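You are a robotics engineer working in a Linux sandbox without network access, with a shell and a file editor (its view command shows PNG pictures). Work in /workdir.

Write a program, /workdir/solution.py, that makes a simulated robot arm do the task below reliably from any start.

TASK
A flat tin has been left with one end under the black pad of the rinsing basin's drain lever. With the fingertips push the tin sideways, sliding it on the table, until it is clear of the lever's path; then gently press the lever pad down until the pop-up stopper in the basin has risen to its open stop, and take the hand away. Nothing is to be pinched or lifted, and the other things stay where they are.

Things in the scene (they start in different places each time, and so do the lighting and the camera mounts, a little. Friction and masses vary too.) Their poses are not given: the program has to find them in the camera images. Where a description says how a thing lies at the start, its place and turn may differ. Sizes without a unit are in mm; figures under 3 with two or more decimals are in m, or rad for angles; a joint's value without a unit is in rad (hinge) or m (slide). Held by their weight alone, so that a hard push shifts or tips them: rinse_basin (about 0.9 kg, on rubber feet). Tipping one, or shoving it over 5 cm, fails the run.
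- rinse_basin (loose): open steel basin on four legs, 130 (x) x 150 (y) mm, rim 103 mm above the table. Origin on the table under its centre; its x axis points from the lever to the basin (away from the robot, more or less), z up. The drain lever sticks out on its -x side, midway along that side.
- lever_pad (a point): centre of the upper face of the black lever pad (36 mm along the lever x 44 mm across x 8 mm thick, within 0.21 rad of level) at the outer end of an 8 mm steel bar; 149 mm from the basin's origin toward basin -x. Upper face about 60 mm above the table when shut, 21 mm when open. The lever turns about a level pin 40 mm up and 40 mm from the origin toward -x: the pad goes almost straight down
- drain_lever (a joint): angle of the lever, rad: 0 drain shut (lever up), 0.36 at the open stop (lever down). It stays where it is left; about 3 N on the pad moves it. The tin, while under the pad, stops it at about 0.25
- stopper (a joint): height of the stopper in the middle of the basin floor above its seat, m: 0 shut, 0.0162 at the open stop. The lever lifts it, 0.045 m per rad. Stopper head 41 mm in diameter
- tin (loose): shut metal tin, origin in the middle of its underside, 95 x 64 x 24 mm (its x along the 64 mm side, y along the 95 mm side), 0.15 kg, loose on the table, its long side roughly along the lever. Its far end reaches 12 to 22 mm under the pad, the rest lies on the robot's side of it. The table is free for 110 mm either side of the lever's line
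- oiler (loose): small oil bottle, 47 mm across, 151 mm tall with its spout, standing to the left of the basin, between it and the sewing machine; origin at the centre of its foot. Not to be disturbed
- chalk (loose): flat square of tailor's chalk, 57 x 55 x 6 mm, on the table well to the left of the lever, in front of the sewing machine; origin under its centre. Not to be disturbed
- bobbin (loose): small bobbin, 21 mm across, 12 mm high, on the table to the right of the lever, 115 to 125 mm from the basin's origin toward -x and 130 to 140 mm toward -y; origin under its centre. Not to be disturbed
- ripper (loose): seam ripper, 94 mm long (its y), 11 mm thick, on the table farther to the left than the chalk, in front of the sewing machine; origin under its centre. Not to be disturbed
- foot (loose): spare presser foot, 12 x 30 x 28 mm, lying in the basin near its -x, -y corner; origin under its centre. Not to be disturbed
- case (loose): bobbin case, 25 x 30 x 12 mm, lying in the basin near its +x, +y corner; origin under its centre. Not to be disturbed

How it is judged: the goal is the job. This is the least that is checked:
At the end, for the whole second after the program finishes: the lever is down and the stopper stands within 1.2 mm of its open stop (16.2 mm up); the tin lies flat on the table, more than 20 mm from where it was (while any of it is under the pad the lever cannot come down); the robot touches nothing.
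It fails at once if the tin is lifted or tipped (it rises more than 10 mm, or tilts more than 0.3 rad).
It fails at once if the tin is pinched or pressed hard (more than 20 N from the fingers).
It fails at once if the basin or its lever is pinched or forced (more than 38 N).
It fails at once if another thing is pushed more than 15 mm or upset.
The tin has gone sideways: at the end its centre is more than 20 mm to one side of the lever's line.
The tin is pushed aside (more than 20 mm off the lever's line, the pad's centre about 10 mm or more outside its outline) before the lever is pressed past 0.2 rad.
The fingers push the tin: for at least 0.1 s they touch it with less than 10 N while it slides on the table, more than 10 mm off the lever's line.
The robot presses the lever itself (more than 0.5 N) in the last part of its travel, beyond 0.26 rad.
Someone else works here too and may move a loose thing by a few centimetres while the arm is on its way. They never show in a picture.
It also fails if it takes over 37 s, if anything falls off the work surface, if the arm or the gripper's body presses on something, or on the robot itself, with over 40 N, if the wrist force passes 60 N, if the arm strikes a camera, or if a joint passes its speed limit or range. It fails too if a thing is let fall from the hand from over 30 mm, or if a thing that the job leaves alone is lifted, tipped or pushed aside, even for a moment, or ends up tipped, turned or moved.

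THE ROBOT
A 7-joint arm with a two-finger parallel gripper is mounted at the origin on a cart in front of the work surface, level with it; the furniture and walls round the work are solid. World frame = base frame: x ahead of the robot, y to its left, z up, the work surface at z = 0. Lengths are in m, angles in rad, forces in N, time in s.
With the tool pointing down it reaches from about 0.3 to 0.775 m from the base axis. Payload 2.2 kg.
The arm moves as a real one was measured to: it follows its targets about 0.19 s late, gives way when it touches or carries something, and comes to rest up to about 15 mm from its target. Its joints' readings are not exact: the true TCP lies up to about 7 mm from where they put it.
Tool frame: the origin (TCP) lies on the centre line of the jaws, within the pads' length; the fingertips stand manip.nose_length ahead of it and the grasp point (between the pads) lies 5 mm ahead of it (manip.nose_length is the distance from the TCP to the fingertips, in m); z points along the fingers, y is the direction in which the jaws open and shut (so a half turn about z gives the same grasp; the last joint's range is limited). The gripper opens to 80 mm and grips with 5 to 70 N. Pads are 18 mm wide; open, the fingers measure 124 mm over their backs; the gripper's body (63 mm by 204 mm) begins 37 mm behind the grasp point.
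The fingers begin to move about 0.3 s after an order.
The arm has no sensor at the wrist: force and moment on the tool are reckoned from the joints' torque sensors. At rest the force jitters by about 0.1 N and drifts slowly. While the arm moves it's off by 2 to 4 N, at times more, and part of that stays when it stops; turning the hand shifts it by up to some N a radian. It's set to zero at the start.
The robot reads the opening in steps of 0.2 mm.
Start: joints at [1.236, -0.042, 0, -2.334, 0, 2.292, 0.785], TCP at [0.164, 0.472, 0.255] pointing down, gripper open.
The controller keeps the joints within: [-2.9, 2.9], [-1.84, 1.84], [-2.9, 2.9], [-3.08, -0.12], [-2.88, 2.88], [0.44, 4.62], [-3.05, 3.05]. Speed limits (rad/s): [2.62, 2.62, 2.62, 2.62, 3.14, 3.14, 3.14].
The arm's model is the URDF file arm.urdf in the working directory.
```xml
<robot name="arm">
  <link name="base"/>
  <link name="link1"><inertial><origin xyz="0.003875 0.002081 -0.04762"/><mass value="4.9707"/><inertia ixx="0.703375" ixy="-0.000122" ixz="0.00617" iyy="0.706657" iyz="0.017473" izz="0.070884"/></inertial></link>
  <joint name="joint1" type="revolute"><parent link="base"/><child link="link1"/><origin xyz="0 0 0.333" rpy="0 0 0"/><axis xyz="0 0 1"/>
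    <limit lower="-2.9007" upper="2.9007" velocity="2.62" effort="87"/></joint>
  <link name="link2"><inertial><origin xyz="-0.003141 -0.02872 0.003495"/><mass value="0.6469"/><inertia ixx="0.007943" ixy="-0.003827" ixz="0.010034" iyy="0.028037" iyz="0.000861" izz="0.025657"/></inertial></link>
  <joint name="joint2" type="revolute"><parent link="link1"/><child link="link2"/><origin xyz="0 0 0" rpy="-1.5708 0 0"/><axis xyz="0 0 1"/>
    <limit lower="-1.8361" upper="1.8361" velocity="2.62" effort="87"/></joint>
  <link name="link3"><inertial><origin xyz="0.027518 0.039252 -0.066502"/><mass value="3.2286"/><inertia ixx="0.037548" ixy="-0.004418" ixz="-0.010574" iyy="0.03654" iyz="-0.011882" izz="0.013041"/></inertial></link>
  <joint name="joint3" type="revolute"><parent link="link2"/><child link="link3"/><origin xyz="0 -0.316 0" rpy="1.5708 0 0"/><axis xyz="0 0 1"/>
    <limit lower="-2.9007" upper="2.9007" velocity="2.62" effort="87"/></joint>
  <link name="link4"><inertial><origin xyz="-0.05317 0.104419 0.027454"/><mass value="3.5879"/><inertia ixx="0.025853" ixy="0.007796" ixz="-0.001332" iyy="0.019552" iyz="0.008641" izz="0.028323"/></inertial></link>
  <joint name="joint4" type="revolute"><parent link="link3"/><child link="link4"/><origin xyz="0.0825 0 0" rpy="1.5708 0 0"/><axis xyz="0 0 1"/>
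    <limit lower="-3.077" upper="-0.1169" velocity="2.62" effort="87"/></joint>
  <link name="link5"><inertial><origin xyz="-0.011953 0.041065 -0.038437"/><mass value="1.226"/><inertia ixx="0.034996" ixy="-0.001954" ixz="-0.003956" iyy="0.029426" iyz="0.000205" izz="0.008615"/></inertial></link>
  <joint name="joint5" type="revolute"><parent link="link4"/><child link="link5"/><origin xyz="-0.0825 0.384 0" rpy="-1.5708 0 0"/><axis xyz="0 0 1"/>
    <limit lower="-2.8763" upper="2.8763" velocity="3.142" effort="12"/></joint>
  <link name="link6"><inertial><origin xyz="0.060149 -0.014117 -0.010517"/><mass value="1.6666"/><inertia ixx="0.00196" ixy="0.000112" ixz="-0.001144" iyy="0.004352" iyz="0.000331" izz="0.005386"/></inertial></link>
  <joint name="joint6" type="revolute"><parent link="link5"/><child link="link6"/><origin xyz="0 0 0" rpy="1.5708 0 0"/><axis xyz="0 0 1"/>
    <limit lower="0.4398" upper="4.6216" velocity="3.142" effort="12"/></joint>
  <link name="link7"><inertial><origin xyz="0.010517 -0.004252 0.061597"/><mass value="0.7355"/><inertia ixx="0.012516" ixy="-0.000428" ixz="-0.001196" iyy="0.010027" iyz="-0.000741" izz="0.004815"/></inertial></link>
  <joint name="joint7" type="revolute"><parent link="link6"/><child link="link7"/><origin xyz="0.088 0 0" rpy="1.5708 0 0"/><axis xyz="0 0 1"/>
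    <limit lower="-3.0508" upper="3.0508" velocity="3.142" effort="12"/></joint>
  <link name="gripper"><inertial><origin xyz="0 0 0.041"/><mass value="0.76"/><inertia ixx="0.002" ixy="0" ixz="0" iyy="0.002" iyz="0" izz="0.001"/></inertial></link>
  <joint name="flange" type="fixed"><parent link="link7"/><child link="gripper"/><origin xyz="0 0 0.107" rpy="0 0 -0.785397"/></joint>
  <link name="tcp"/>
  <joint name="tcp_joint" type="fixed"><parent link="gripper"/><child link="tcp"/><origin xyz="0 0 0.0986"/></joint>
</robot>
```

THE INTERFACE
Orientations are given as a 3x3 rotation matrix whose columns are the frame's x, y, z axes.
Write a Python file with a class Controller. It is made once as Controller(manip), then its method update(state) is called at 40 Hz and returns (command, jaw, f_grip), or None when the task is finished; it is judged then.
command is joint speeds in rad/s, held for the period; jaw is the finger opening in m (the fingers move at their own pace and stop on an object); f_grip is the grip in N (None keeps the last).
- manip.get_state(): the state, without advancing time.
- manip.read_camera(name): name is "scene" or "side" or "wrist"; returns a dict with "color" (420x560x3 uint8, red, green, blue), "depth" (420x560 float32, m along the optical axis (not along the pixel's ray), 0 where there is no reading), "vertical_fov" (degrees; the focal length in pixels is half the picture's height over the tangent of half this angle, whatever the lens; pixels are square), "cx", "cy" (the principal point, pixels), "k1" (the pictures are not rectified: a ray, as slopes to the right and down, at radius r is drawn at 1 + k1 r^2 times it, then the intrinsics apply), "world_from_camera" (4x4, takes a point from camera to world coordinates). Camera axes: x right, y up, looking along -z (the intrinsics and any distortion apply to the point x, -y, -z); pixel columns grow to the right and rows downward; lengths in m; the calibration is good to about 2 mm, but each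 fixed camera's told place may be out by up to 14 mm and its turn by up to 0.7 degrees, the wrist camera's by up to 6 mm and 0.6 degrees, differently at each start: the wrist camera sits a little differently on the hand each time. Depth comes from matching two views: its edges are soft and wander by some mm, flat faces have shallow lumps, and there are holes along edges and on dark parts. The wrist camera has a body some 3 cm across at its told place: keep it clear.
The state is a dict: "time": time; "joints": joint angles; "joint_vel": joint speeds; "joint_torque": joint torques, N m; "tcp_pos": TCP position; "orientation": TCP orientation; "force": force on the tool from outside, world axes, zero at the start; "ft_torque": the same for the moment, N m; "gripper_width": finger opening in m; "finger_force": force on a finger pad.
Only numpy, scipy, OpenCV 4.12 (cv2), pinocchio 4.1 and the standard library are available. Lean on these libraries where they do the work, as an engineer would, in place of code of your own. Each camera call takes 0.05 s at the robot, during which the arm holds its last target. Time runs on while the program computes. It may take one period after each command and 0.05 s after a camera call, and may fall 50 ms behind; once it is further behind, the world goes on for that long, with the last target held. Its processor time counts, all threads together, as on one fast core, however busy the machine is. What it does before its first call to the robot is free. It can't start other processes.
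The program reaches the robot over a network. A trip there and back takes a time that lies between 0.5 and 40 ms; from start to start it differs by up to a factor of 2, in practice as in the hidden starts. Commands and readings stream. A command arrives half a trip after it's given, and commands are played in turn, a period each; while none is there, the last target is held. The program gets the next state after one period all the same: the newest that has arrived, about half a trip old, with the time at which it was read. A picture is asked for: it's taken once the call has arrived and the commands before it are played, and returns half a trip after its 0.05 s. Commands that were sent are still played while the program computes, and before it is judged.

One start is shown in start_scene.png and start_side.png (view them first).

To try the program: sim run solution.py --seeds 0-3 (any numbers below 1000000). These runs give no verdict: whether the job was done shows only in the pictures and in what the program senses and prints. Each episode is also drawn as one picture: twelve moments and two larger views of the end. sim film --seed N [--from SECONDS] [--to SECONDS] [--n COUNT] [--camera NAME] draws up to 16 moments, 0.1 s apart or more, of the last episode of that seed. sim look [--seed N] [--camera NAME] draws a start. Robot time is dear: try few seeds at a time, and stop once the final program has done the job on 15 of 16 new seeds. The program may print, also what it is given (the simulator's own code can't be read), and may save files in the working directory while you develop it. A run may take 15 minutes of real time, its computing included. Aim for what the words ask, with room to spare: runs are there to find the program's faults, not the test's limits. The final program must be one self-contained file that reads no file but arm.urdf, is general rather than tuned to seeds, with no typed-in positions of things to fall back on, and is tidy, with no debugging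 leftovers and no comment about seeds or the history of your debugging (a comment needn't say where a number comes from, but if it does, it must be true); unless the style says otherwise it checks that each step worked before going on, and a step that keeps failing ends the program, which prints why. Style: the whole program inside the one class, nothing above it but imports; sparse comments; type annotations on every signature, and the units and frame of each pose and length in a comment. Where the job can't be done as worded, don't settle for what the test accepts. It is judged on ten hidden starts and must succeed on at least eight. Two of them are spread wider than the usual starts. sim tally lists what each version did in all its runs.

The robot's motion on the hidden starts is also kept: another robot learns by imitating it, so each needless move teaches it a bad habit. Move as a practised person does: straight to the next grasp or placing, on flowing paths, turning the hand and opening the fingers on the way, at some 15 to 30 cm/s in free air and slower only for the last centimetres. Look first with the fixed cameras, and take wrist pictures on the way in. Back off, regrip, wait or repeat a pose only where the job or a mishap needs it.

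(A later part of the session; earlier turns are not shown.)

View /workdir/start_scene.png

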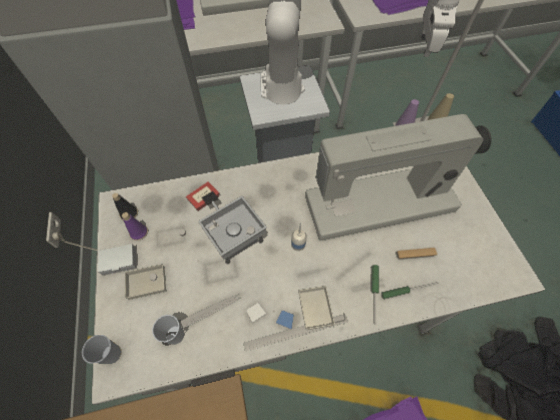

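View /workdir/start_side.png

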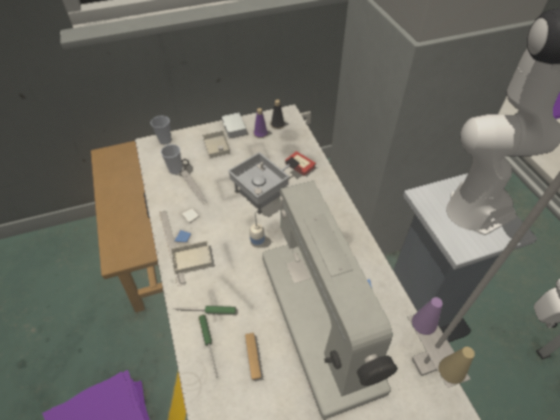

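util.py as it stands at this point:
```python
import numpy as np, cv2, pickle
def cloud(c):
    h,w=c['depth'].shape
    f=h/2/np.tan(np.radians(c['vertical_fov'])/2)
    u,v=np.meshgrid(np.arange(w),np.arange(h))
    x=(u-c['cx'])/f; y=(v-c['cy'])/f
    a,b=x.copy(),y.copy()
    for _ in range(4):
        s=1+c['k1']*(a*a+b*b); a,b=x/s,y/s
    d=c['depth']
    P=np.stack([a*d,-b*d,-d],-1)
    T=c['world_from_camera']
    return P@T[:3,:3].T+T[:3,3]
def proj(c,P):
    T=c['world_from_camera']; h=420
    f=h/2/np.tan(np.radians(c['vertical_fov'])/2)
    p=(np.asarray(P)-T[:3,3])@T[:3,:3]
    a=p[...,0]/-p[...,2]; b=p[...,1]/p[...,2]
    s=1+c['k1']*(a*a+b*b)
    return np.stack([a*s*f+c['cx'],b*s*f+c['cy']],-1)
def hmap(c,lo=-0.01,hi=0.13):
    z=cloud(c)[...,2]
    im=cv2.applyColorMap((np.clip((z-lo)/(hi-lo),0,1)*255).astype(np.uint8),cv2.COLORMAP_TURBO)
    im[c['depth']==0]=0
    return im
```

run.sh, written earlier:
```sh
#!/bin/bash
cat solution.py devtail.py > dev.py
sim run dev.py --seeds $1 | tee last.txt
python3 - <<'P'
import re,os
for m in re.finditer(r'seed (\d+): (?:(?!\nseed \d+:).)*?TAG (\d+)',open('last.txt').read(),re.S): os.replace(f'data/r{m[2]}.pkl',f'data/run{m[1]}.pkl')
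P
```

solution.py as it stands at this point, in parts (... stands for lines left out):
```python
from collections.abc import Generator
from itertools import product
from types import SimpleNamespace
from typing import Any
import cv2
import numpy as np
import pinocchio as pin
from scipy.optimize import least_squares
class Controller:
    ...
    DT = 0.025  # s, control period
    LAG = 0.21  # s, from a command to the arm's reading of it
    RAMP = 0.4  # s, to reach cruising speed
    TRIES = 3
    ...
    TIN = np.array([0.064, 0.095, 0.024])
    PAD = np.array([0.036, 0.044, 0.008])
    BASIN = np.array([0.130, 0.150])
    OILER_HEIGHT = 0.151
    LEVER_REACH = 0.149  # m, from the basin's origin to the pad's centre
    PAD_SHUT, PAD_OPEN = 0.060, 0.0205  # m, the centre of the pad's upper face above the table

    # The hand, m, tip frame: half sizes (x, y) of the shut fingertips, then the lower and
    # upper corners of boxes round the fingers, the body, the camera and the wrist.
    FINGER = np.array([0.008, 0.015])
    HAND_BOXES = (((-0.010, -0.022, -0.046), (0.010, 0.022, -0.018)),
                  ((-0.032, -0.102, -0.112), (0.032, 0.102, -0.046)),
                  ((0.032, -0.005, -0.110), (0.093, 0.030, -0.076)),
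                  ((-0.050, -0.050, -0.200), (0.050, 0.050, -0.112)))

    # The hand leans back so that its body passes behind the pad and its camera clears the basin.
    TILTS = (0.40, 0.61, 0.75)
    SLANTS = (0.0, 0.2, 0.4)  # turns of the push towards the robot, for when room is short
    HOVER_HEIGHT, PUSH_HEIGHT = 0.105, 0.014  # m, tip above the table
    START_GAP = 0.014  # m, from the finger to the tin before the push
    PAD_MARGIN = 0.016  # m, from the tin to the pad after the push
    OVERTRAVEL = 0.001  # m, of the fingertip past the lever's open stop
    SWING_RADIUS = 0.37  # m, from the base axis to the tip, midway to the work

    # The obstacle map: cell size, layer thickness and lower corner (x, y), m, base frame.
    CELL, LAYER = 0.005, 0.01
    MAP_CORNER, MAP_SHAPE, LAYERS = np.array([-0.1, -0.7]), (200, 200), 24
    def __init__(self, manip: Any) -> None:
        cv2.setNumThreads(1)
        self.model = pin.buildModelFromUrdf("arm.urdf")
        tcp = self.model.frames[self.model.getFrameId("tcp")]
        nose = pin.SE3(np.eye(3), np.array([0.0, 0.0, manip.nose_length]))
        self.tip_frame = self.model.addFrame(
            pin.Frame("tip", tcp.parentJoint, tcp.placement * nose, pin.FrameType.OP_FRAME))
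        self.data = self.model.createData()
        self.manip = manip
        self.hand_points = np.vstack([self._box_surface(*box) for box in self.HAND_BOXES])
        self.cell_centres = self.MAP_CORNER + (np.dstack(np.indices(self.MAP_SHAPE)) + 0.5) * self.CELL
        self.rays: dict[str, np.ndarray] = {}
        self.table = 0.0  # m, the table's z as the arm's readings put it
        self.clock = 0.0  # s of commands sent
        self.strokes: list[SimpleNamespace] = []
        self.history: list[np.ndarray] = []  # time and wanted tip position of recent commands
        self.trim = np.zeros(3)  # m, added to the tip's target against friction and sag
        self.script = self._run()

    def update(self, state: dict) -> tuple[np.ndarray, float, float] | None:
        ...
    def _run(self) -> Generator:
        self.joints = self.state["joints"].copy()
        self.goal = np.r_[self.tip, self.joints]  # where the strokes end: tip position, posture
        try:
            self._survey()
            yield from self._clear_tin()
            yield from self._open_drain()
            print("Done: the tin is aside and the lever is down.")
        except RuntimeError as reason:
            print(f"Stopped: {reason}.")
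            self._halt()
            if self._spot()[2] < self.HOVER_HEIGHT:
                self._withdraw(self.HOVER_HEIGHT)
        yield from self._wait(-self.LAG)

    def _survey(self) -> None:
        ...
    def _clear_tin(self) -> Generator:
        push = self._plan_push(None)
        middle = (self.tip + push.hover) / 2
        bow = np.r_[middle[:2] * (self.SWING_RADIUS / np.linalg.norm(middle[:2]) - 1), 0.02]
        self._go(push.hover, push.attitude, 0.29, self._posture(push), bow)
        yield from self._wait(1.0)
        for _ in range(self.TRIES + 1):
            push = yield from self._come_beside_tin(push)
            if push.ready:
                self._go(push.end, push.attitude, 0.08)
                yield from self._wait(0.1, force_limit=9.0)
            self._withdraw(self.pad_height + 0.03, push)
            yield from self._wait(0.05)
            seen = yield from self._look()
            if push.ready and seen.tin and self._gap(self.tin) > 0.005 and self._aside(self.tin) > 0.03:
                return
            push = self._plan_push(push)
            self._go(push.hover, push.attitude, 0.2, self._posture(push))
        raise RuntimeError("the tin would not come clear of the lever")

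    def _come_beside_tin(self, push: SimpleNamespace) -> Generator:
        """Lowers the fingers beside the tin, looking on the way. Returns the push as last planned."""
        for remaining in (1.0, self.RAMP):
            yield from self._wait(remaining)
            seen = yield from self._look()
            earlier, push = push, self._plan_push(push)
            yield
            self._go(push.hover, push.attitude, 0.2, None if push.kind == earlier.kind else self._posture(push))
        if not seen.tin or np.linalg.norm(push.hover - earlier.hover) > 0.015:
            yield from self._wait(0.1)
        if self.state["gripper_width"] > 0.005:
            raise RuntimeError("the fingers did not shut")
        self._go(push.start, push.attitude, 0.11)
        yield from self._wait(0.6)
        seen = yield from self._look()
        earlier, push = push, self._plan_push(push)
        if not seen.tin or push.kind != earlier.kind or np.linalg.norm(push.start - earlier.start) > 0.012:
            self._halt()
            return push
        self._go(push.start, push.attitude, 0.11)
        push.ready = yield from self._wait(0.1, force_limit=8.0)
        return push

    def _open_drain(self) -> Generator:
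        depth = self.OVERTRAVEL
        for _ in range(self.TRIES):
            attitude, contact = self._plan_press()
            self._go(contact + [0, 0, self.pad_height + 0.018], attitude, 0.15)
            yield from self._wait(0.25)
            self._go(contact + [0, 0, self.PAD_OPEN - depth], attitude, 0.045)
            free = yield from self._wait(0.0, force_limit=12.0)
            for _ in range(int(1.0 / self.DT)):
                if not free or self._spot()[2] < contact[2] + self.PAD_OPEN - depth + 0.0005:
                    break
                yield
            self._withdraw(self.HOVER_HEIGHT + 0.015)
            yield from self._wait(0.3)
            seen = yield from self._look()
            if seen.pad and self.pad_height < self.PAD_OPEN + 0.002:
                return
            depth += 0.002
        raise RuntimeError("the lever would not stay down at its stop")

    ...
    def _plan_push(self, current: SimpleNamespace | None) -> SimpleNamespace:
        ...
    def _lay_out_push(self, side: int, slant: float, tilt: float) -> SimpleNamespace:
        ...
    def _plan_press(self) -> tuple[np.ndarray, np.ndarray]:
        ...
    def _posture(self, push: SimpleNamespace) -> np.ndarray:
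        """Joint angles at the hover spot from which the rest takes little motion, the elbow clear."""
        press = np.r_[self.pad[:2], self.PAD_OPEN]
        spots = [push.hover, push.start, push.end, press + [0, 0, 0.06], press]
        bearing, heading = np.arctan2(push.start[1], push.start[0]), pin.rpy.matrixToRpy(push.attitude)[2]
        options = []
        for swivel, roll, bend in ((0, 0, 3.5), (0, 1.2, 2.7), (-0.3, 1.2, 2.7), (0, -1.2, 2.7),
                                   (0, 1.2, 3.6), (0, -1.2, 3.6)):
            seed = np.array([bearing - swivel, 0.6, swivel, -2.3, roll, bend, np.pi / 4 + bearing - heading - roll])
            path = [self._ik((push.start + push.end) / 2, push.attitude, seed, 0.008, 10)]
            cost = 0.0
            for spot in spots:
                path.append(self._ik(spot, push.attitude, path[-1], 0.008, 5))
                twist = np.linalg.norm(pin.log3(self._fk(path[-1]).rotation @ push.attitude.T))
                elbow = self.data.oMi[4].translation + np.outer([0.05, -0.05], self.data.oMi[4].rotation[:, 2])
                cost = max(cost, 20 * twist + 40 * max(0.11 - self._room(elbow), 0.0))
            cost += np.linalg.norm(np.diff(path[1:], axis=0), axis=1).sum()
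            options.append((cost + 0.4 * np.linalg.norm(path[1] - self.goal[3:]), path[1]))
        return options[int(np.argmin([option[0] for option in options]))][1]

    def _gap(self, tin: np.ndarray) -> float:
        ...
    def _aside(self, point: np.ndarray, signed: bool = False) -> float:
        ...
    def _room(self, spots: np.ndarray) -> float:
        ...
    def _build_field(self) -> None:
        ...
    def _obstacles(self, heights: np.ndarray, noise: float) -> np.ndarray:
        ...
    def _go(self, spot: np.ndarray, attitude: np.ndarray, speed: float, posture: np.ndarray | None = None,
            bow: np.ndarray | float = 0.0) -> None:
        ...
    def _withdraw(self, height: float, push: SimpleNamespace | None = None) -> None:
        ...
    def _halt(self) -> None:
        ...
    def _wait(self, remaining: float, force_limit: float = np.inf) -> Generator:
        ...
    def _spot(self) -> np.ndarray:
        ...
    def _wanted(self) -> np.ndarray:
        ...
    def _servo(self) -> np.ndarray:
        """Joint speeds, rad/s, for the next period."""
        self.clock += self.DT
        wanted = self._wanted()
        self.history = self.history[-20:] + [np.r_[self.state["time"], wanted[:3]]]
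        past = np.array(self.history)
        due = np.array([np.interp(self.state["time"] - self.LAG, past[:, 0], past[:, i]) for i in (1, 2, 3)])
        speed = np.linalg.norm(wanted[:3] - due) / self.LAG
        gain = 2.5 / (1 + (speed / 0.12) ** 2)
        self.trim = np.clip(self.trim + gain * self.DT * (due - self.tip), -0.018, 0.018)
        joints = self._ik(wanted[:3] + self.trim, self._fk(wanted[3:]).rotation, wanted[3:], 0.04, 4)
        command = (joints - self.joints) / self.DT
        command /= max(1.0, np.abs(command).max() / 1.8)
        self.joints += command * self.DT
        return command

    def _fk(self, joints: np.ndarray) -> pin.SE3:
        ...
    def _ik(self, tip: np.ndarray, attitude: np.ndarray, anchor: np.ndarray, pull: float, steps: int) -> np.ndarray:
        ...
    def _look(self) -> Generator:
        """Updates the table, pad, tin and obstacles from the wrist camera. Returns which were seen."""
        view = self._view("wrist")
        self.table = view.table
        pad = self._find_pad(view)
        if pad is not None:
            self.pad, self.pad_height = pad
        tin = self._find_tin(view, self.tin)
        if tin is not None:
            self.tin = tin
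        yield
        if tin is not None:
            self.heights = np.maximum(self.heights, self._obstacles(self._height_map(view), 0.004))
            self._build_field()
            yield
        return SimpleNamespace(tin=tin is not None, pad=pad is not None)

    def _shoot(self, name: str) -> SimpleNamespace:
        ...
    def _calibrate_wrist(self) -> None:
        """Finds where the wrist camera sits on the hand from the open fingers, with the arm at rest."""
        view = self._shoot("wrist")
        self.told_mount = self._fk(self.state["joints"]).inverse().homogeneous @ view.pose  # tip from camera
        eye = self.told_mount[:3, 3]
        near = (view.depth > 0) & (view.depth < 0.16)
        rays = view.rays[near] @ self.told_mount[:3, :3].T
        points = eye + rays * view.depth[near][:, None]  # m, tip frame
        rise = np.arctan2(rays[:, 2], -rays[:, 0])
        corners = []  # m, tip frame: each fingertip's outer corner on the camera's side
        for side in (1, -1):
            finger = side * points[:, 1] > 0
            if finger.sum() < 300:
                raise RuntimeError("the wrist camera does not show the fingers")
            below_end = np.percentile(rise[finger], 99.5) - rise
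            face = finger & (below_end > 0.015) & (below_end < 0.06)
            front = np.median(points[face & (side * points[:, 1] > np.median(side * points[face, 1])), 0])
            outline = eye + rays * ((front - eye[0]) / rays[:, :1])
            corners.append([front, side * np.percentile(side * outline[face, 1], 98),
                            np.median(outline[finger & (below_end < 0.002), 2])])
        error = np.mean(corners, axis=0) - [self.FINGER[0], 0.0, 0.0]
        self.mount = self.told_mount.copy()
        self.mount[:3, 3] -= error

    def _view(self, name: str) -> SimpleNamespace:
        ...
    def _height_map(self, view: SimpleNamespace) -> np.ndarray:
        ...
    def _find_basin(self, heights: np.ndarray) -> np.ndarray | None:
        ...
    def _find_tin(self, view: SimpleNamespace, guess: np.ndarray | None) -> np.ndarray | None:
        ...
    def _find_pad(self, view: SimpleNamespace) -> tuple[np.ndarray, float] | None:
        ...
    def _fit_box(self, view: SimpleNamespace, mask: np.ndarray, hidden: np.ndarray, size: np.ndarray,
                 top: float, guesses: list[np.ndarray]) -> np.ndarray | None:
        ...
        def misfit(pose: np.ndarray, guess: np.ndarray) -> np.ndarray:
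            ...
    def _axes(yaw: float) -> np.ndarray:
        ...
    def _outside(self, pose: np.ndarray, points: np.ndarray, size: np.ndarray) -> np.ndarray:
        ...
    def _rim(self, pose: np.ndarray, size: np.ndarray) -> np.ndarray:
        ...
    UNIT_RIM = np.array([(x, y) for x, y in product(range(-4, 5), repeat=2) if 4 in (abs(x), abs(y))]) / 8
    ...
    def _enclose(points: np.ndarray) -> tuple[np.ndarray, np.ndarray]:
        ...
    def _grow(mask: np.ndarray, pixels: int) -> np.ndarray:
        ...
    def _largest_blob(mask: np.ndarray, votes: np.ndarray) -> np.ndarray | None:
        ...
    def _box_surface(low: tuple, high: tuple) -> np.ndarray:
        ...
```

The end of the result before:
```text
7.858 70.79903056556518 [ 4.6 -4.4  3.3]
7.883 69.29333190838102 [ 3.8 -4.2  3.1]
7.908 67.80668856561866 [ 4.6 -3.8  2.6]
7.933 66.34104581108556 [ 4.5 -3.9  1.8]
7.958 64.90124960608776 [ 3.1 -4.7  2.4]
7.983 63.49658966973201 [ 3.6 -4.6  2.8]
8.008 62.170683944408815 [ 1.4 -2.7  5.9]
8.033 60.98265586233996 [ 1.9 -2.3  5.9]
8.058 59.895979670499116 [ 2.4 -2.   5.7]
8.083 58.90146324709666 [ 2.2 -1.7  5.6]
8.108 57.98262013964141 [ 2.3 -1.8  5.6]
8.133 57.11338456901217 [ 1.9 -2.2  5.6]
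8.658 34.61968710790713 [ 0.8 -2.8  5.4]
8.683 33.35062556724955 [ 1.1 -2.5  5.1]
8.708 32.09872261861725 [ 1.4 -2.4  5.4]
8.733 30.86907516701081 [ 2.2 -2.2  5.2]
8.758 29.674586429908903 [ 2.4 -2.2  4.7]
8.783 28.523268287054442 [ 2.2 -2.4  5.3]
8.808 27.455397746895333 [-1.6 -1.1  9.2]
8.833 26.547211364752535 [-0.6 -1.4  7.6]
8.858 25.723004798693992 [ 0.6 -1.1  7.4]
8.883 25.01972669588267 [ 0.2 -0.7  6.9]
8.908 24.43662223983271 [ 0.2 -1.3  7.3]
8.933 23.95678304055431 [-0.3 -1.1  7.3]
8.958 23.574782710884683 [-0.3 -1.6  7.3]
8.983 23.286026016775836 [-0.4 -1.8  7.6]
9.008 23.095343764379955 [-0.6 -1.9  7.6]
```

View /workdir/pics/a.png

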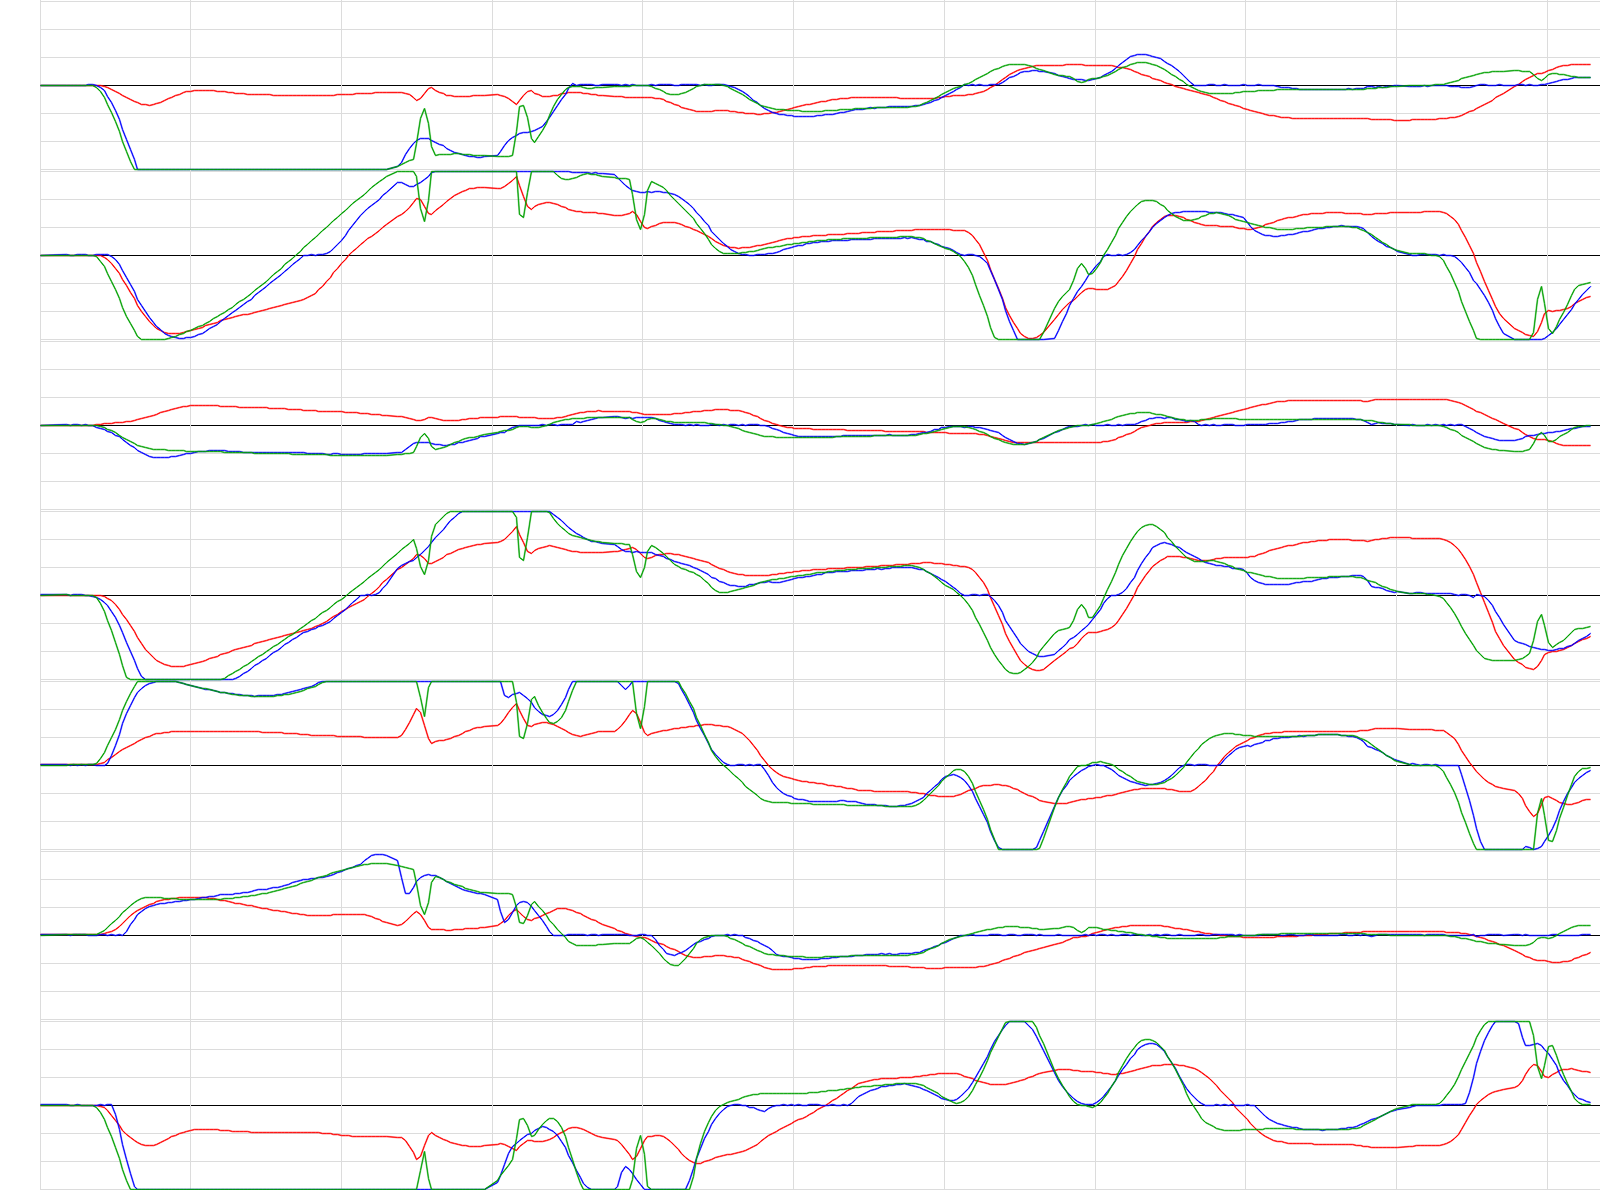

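```bash
cd /workdir; cat > fit.py <<'E'
from util import *
import sys, solution, pinocchio as pin
from scipy.optimize import least_squares
np.set_printoptions(precision=3,suppress=True,linewidth=200)
class M: nose_length=.0136
c=solution.Controller(M())
D=[]
def add(t,q,qc,v,ok):
    d=np.c_[[np.interp(t-.21,t,qc[:,i]) for i in range(7)]].T
    gaps=t[1:][np.diff(t)>.03]; ok=ok&~((t[:,None]>gaps-.08)&(t[:,None]<gaps+.3)).any(1)
    a=np.gradient(cv2.blur(v,(1,5)),t,axis=0)
    J=np.array([pin.computeFrameJacobian(c.model,c.data,x,c.tip_frame,pin.LOCAL_WORLD_ALIGNED).copy() for x in q])
    D.append(((d-q)[ok],v[ok],a[ok],J[ok]))
for n in sys.argv[1:]:
    L=pickle.load(open(f'data/run{n}.pkl','rb'))['log']; g=lambda k:np.array([l[k] for l in L]); t=g('time'); z=g('tip')[:,2]
    add(t,g('joints'),g('qc'),g('joint_vel'),(t>.5)&((t<7)|(z>.07)))
log,_=pickle.load(open('data/p1_411.pkl','rb')); t=np.array([s['time'] for s,_,_ in log])
add(t,np.array([s['joints'] for s,_,_ in log]),np.array([x for _,x,_ in log]),np.array([s['joint_vel'] for s,_,_ in log]),(t>.3)&(t<2))
e,v,a,J=[np.concatenate(x) for x in zip(*D)]
mov=np.abs(v)>.015
print('diag')
r=np.zeros_like(e)
for j in range(7):
    A=np.c_[np.sign(v[:,j]),v[:,j],a[:,j]]; x=np.linalg.lstsq(A[mov[:,j]],e[mov[:,j],j],rcond=None)[0]; r[:,j]=(e[:,j]-A@x)*mov[:,j]; print(j,x,r[mov[:,j],j].std())
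print('tip rms',np.einsum('nij,nj->ni',J[:,:3],r).std(0)*1e3,'raw',np.einsum('nij,nj->ni',J[:,:3],e*mov).std(0)*1e3)
def res(p):
    Kq=np.exp(p[:7]);K=np.diag(Kq)+np.einsum('nki,k,nkj->nij',J,np.r_[[np.exp(p[7])]*3,[np.exp(p[8])]*3],J)
    tau=np.einsum('nij,nj->ni',K,e-p[23]*v)
    return ((tau-p[9:16]*np.sign(v)-p[16:23]*v-a*p[24:31])/np.einsum('nii->ni',K))[mov]
p0=np.r_[np.log([40,30,50,25,35,25,10,400,15]),[.6]*7,[0]*15]
f=least_squares(lambda p:np.r_[res(p),.01*(p-p0)[:9],.001*(p-p0)[9:]],p0); print(np.exp(f.x[:9]),f.x[9:16],f.x[16:24],f.x[24:],res(f.x).std())
E
python3 fit.py 0
```

```text
diag
0 [ 0.01  -0.006  0.002] 0.0040237176221083635
1 [ 0.011  0.088 -0.003] 0.006189139002655891
2 [ 0.009 -0.14   0.001] 0.004472797354202091
3 [ 0.013  0.062 -0.003] 0.005813751118002969
4 [ 0.018  0.005 -0.005] 0.003580872081961359
5 [0.019 0.    0.005] 0.005908575113883837
6 [ 0.022 -0.    -0.005] 0.0049043954956485575
tip rms [3.619 2.717 3.312] raw [5.748 4.337 5.189]
[ 91.22    4.494  95.983  37.161  16.858  55.927   3.989 368.958   4.725] [1.637 0.163 1.352 1.036 0.337 0.993 0.114] [ -0.213   1.479 -13.898   3.244   0.156   0.707   0.041  -0.012] [ 0.083  0.263  0.582 -0.537 -0.082 -0.285 -0.021] 0.0029314584512371805
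```

```bash
cd /workdir; python3 - <<'E'
s=open('solution.py').read()
def rep(a,b,n=1):
    global s
    assert s.count(a)>=1,a
    s=s.replace(a,b)
def between(a,b,new):
    global s
    i=s.index(a); j=s.index(b,i); s=s[:i]+new+s[j:]
rep("    TRIES = 3\n","""    TRIES = 3

    # How far each joint trails its target through friction, rad, and its lag beyond LAG, s.
    FRICTION = np.array([0.010, 0.011, 0.007, 0.013, 0.018, 0.017, 0.020])
    EXTRA_LAG = np.array([0.0, 0.08, 0.0, 0.06, 0.0, 0.0, 0.0])
""")
rep("    HAND_BOXES =","    NOSE_UNSEEN = 0.004  # m by which the fingers' outline in depth falls short of their ends\n    HAND_BOXES =")
rep("- [self.FINGER[0], 0.0, 0.0]","- [self.FINGER[0], 0.0, -self.NOSE_UNSEEN]")
rep("0.105, 0.014","0.105, 0.013")
rep("        self.script = self._run()","        self.slack = np.zeros(7)  # rad, added to the joints' targets against friction\n        self.pad_seen = False\n        self.script = self._run()")
rep("""        self.joints = self.state["joints"].copy()
""","""        self.joints = self.state["joints"].copy()  # where the joints are wanted
        self.target = self.joints.copy()  # where the commands sent so far put their targets
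""")
between("        command = (joints - self.joints) / self.DT","    def _fk(","""        step, self.joints = joints - self.joints, joints
        self.slack = np.clip(self.slack + 3.0 * step, -self.FRICTION, self.FRICTION)
        self.lead += 0.5 * (self.EXTRA_LAG * step / self.DT - self.lead)
        command = (joints + self.slack + self.lead - self.target) / self.DT
        command /= max(1.0, np.abs(command).max() / 1.8)
        self.target += command * self.DT
        return command

""")
rep("        self.pad_seen = False\n","        self.lead = np.zeros(7)  # rad, added to them against their extra lag\n        self.pad_seen = False\n")
between("        yield from self._wait(1.0)\n        for _ in range(self.TRIES + 1)","    def _open_drain",'''        for _ in range(self.TRIES + 1):
            push = yield from self._come_beside_tin(push)
            if push.ready:
                self._go(push.end, push.attitude, 0.08)
                yield from self._wait(0.15, force_limit=9.0)
            self._withdraw(self.PAD_SHUT + 0.028, push)
            yield from self._wait(0.22)
            seen = yield from self._look()
            if push.ready and seen.tin and self._gap(self.tin) > 0.006 and self._aside(self.tin) > 0.03:
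                return
            yield from self._wait(0.1)
            push = self._plan_push(push)
            yield
            self._go(push.hover, push.attitude, 0.2, self._posture(push))
        raise RuntimeError("the tin would not come clear of the lever")

    def _come_beside_tin(self, push: SimpleNamespace) -> Generator:
        """Lowers the fingers beside the tin, looking on the way. Returns the push as last planned."""
        yield from self._wait(0.75)
        yield from self._look()
        earlier, push = push, self._plan_push(push)
        yield
        self._go(push.hover, push.attitude, 0.25, None if push.kind == earlier.kind else self._posture(push))
        yield from self._wait(self.RAMP)
        if self.state["gripper_width"] > 0.005:
            raise RuntimeError("the fingers did not shut")
        self._go(push.start, push.attitude, 0.11)
        for remaining, largest_shift in ((0.98, 0.05), (0.6, 0.012)):  # s, m
            yield from self._wait(remaining)
            seen = yield from self._look()
            earlier, push = push, self._plan_push(push)
            if np.linalg.norm(push.start - earlier.start) > largest_shift:
                self._halt()
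                return push
            self._go(push.start, push.attitude, 0.2)
        if not seen.tin:
            self._halt()
            return push
        push.ready = yield from self._wait(0.2, force_limit=8.0)
        return push

''')
rep("""            yield from self._wait(0.3)
            seen""","""            yield from self._wait(0.0)
            seen""")
rep("self.pad_height + 0.018], attitude, 0.15)\n            yield from self._wait(0.25)","self.pad_height + 0.016], attitude, 0.15)\n            yield from self._wait(0.3)")
between("        if pad is not None:\n            self.pad, self","        return SimpleNamespace(tin=tin",'''        if pad is not None:
            self.pad, self.pad_height = pad
            self.pad_seen = True
        tin = self._find_tin(view, self.tin)
        if tin is not None:
            if not self.pad_seen:  # the scene camera's error is much the same at the pad as at the tin
                self.pad[:2] += np.clip(tin[:2] - self.tin[:2], -0.015, 0.015)
            self.tin = tin
        yield
        self.heights = np.maximum(self.heights, self._obstacles(self._height_map(view), 0.004))
        self._build_field()
        yield
''')
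rep("""                cost = max(cost, 20 * twist + 40 * max(0.11 - self._room(elbow), 0.0))""","""                wrist = np.array([self.data.oMi[joint].translation for joint in (5, 7)])
                cost = max(cost, 20 * twist + 40 * max(0.11 - self._room(np.vstack([elbow, wrist])), 0.0))""")
rep("the elbow clear.","the arm clear.")
open('solution.py','w').write(s)
E
sed -i 's/^EXTRA=True/EXTRA=False/' devtail.py
cat >> devtail.py <<'E'
_u=Controller.update
def _upd(s,st):
    if len(s.log)>4 and s.pad_seen and np.linalg.norm(st['tcp_pos'][:2]-s.pad[:2])<.02:
        d=st['force'][2]-np.mean([l['force'][2] for l in s.log[-4:]])
        if d>1.7: s.P('  step %.1f N at z %.1f..%.1f'%(d,(s.log[-1]['tip'][2]-s.table)*1e3,(st['tcp_pos'][2]+st['orientation'][2,2]*.0136-s.table)*1e3))
    return _u(s,st)
Controller.update=_upd
E
./run.sh 1-4
```

```text
seed 1: ran (11.56 s)
  peaks (forces smoothed over 0.04 s; joint_speed as a share of its limit): {'wrist_N': 5.21, 'joint_speed': 0.35}
  printed:
    Done: the tin is aside and the lever is down.
    TAG 16050273 cal [-1.8 -4.5 -1. ]
    0.00 scene pad [ 541.9 -212.6    6.4] tin [ 489.2 -213.     8.7]
    0.00 plan (-1, 0.0, 0.4) cost 0.082 [ 502.9 -288.3   13. ] [ 488.5 -194.4   13. ]
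    2.75 look 1 1 at [ 442.9 -118.2  145. ] table 1.0 pad [ 539.6 -213.9   11.2] h 59.2 tin [ 489.2 -212.7    7.9] gap -1.5 aside 10.9
    3.43 look 1 1 at [ 485.8 -284.6   98.8] table 1.0 pad [ 535.9 -210.8    8.4] h 59.3 tin [ 486.3 -208.5    8.7] gap -1.4 aside 9.5
    3.86 look 1 1 at [ 495.7 -277.1   62.6] table 1.2 pad [ 535.9 -210.1    7.5] h 59.2 tin [ 486.1 -207.3    8.5] gap -1.5 aside 9.3
    5.61 withdraw from [ 487.7 -203.2   12.7] F [-5.3 -0.5 -1.8] trim [-1.4 -5.   5.3]
    6.33 look 0 1 at [ 484.1 -213.6   78.1] table 1.6 pad [ 535.9 -210.1    7.5] h 59.2 tin [ 485.1 -129.2   -1.8] gap 11.5 aside 86.9
    7.73   step 3.5 N at z 63.4..62.4
    7.76   step 2.7 N at z 62.4..61.4
    8.88 withdraw from [ 543.6 -208.2   24.5] F [-3.5  3.4  3.4] trim [-2.8 -4.6 -5.5]
    9.93 look 1 1 at [ 527.4 -214.4  116. ] table 1.0 pad [ 538.3 -215.6    9.1] h 21.1 tin [ 482.5 -133.6   -2.4] gap 13.3 aside 89.8
seed 2: ran (12.34 s, 0.06 s of it while the program computed)
  peaks (forces smoothed over 0.04 s; joint_speed as a share of its limit): {'wrist_N': 7.94, 'joint_speed': 0.39}
  printed:
    Done: the tin is aside and the lever is down.
    TAG 16052762 cal [-3.4  0.4  0.1]
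    0.00 scene pad [ 519.4 -206.7   -8.3] tin [ 470.5 -205.8  -15.6]
    0.00 plan (-1, 0.2, 0.4) cost 0.072 [ 477.  -284.7   13. ] [ 471.3 -181.9   13. ]
    2.78 look 1 1 at [ 431.5 -114.   142.6] table 2.2 pad [ 525.  -213.8   -6.5] h 56.9 tin [ 478.2 -214.   -13.3] gap -6.9 aside -5.5
    3.47 look 1 1 at [ 468.6 -293.4   99.9] table 1.9 pad [ 523.7 -211.    -8.1] h 56.9 tin [ 478.1 -211.2  -14. ] gap -8.0 aside -6.7
    3.89 look 1 1 at [ 479.4 -285.1   66.9] table 1.8 pad [ 524.7 -209.2   -9. ] h 56.9 tin [ 478.3 -207.4  -14.6] gap -6.7 aside -5.5
    5.79 withdraw from [ 479.6 -194.2   13. ] F [-1.7 -2.2  0.2] trim [ 0.6 -0.5  5.6]
    6.52 look 1 1 at [ 478.5 -199.3   78. ] table 2.1 pad [ 525.1 -208.8   -7.8] h 56.9 tin [ 465.4 -118.3   -2. ] gap 16.9 aside 81.6
    7.82   step 2.9 N at z 60.6..59.6
    7.84   step 2.7 N at z 59.6..58.8
    7.87   step 1.9 N at z 58.8..57.9
    8.67   step 2.4 N at z 24.1..23.6
    9.67 withdraw from [ 532.3 -209.    23.2] F [-6.1 -0.   5.7] trim [ 2.7 -1.5 -3.7]
    10.37   step 1.7 N at z 80.3..85.6
    10.49   step 1.7 N at z 104.3..107.9
    10.72 look 1 1 at [ 518.7 -208.8  116.9] table 2.5 pad [ 527.  -210.4  -10.1] h 21.6 tin [ 464.6 -121.8   -2.7] gap 19.4 aside 76.3
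seed 3: ran (11.77 s, 0.07 s of it while the program computed)
  peaks (forces smoothed over 0.04 s; joint_speed as a share of its limit): {'wrist_N': 8.27, 'joint_speed': 0.25}
  printed:
    Done: the tin is aside and the lever is down.
    TAG 16050430 cal [ 1.6 -0.2 -2.8]
    0.00 scene pad [ 525.4 -264.4    7.3] tin [ 475.6 -277.2   11.6]
    0.00 plan (1, 0.0, 0.4) cost 0.058 [ 467.9 -200.9   13. ] [ 480.5 -299.1   13. ]
    2.52 look 0 0 at [409.2 -39.1 149.7] table 1.3 pad [ 525.4 -264.4    7.3] h 60.0 tin [ 475.6 -277.2   11.6] gap -0.3 aside -6.3
    3.20 look 1 1 at [ 449.8 -197.5  102.6] table 2.0 pad [ 526.4 -273.6   13.9] h 60.3 tin [ 479.4 -285.3   13.4] gap -1.7 aside -0.1
    3.62 look 1 1 at [ 455.6 -201.7   62.2] table 2.1 pad [ 526.4 -277.4   11.8] h 60.4 tin [ 479.4 -287.    13.1] gap -2.5 aside 0.2
    5.53 withdraw from [ 484.3 -302.6   13.7] F [ 0.9 -0.  -0.7] trim [ 1.2  2.5 -0.9]
    6.25 look 1 1 at [ 488.3 -306.3   75.3] table 2.4 pad [ 524.7 -277.6    8.4] h 60.4 tin [ 493.  -375.6   16.4] gap 17.0 aside -92.3
    8.47   step 1.9 N at z 23.8..23.5
    9.10 withdraw from [ 533.3 -276.3   23.1] F [-4.5 -4.2  3.7] trim [ 5.9  7.2 -1.7]
    10.15 look 1 1 at [ 520.5 -274.4  118.7] table 2.3 pad [ 528.1 -274.3    7. ] h 21.6 tin [ 493.  -378.3   16.2] gap 22.3 aside -99.0
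seed 4: ran (20.1 s, 0.06 s of it while the program computed)
  peaks (forces smoothed over 0.04 s; joint_speed as a share of its limit): {'wrist_N': 10.19, 'joint_speed': 0.52}
  printed:
    Stopped: the lever would not stay down at its stop.
    TAG 16057660 cal [ 1.4 -0.4  4.9]
    0.00 scene pad [ 557.  -186.5  -31.1] tin [ 516.7 -153.2  -25.4]
    0.00 plan (-1, 0.4, 0.61) cost 0.205 [ 509.  -231.6   13. ] [ 520.8 -149.5   13. ]
    2.63 look 0 1 at [434.3 -57.2 141.9] table 1.1 pad [ 566.3 -183.1  -31.1] h 60.0 tin [ 525.9 -149.8  -24.3] gap -2.0 aside 7.7
    3.32 look 1 1 at [ 500.8 -222.   103.3] table 1.3 pad [ 560.5 -181.5  -32.6] h 57.3 tin [ 523.  -148.1  -24.5] gap -5.0 aside 8.0
    3.74 look 1 1 at [ 506.  -221.3   63.5] table 1.8 pad [ 561.5 -179.8  -30.7] h 57.2 tin [ 523.7 -146.9  -24.3] gap -4.4 aside 9.0
    3.74 plan (-1, 0.4, 0.75) cost 0.193 [ 517.7 -225.3   13. ] [ 529.  -143.1   13. ]
    5.39 withdraw from [ 526.  -164.2   13.3] F [ 0.  -4.2 -1.2] trim [ 2.9 -5.2  8. ]
    6.12 look 1 1 at [ 533.9 -145.    82.5] table 2.0 pad [ 563.2 -179.9  -30.8] h 57.3 tin [511.  -84.4  86.1] gap 26.3 aside 55.3
    7.34   step 2.2 N at z 63.0..62.4
    7.37   step 1.9 N at z 62.4..61.9
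    8.19   step 3.2 N at z 27.1..26.6
    8.22   step 2.1 N at z 26.6..26.4
    9.22 withdraw from [ 568.9 -178.8   26.6] F [-3.8  6.3  4.2] trim [ 5.6  0.6 -4.4]
    10.27 look 0 1 at [ 560.6 -180.4  116.8] table 1.0 pad [ 563.2 -179.9  -30.8] h 57.3 tin [505.3 -86.5  82.4] gap 23.3 aside 50.6
    12.17   step 2.7 N at z 28.8..28.0
    12.19   step 4.9 N at z 28.0..27.7
    12.22   step 3.0 N at z 27.7..27.6
    12.24   step 2.1 N at z 27.6..27.6
    13.32 withdraw from [ 568.7 -178.9   24.6] F [-2.1  5.8  5.7] trim [ 2.5  1.5 -6.7]
    13.99   step 2.2 N at z 72.0..77.0
    14.37 look 0 1 at [ 559.4 -179.9  114.2] table 1.0 pad [ 563.2 -179.9  -30.8] h 57.3 tin [505.5 -86.7  82.6] gap 22.9 aside 50.6
    16.24   step 3.7 N at z 28.5..27.7
    16.27   step 4.2 N at z 27.7..27.4
    16.29   step 2.9 N at z 27.4..27.1
    16.32   step 2.0 N at z 27.1..27.0
    17.39 withdraw from [ 568.2 -178.6   21.4] F [-3.8  4.9  4.8] trim [ 3.5  0.9 -7. ]
    18.47 look 0 1 at [ 559.2 -179.9  114.3] table 1.0 pad [ 563.2 -179.9  -30.8] h 57.3 tin [505.5 -86.9  82.7] gap 22.8 aside 50.4
    18.47 HALT [ 0.8  3.8 -1.8]
seed 1 drawn, picture: /workdir/pics/film_13_1.png
seed 2 drawn, picture: /workdir/pics/film_13_2.png
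seed 3 drawn, picture: /workdir/pics/film_13_3.png
seed 4 drawn, picture: /workdir/pics/film_13_4.png
4 run
```

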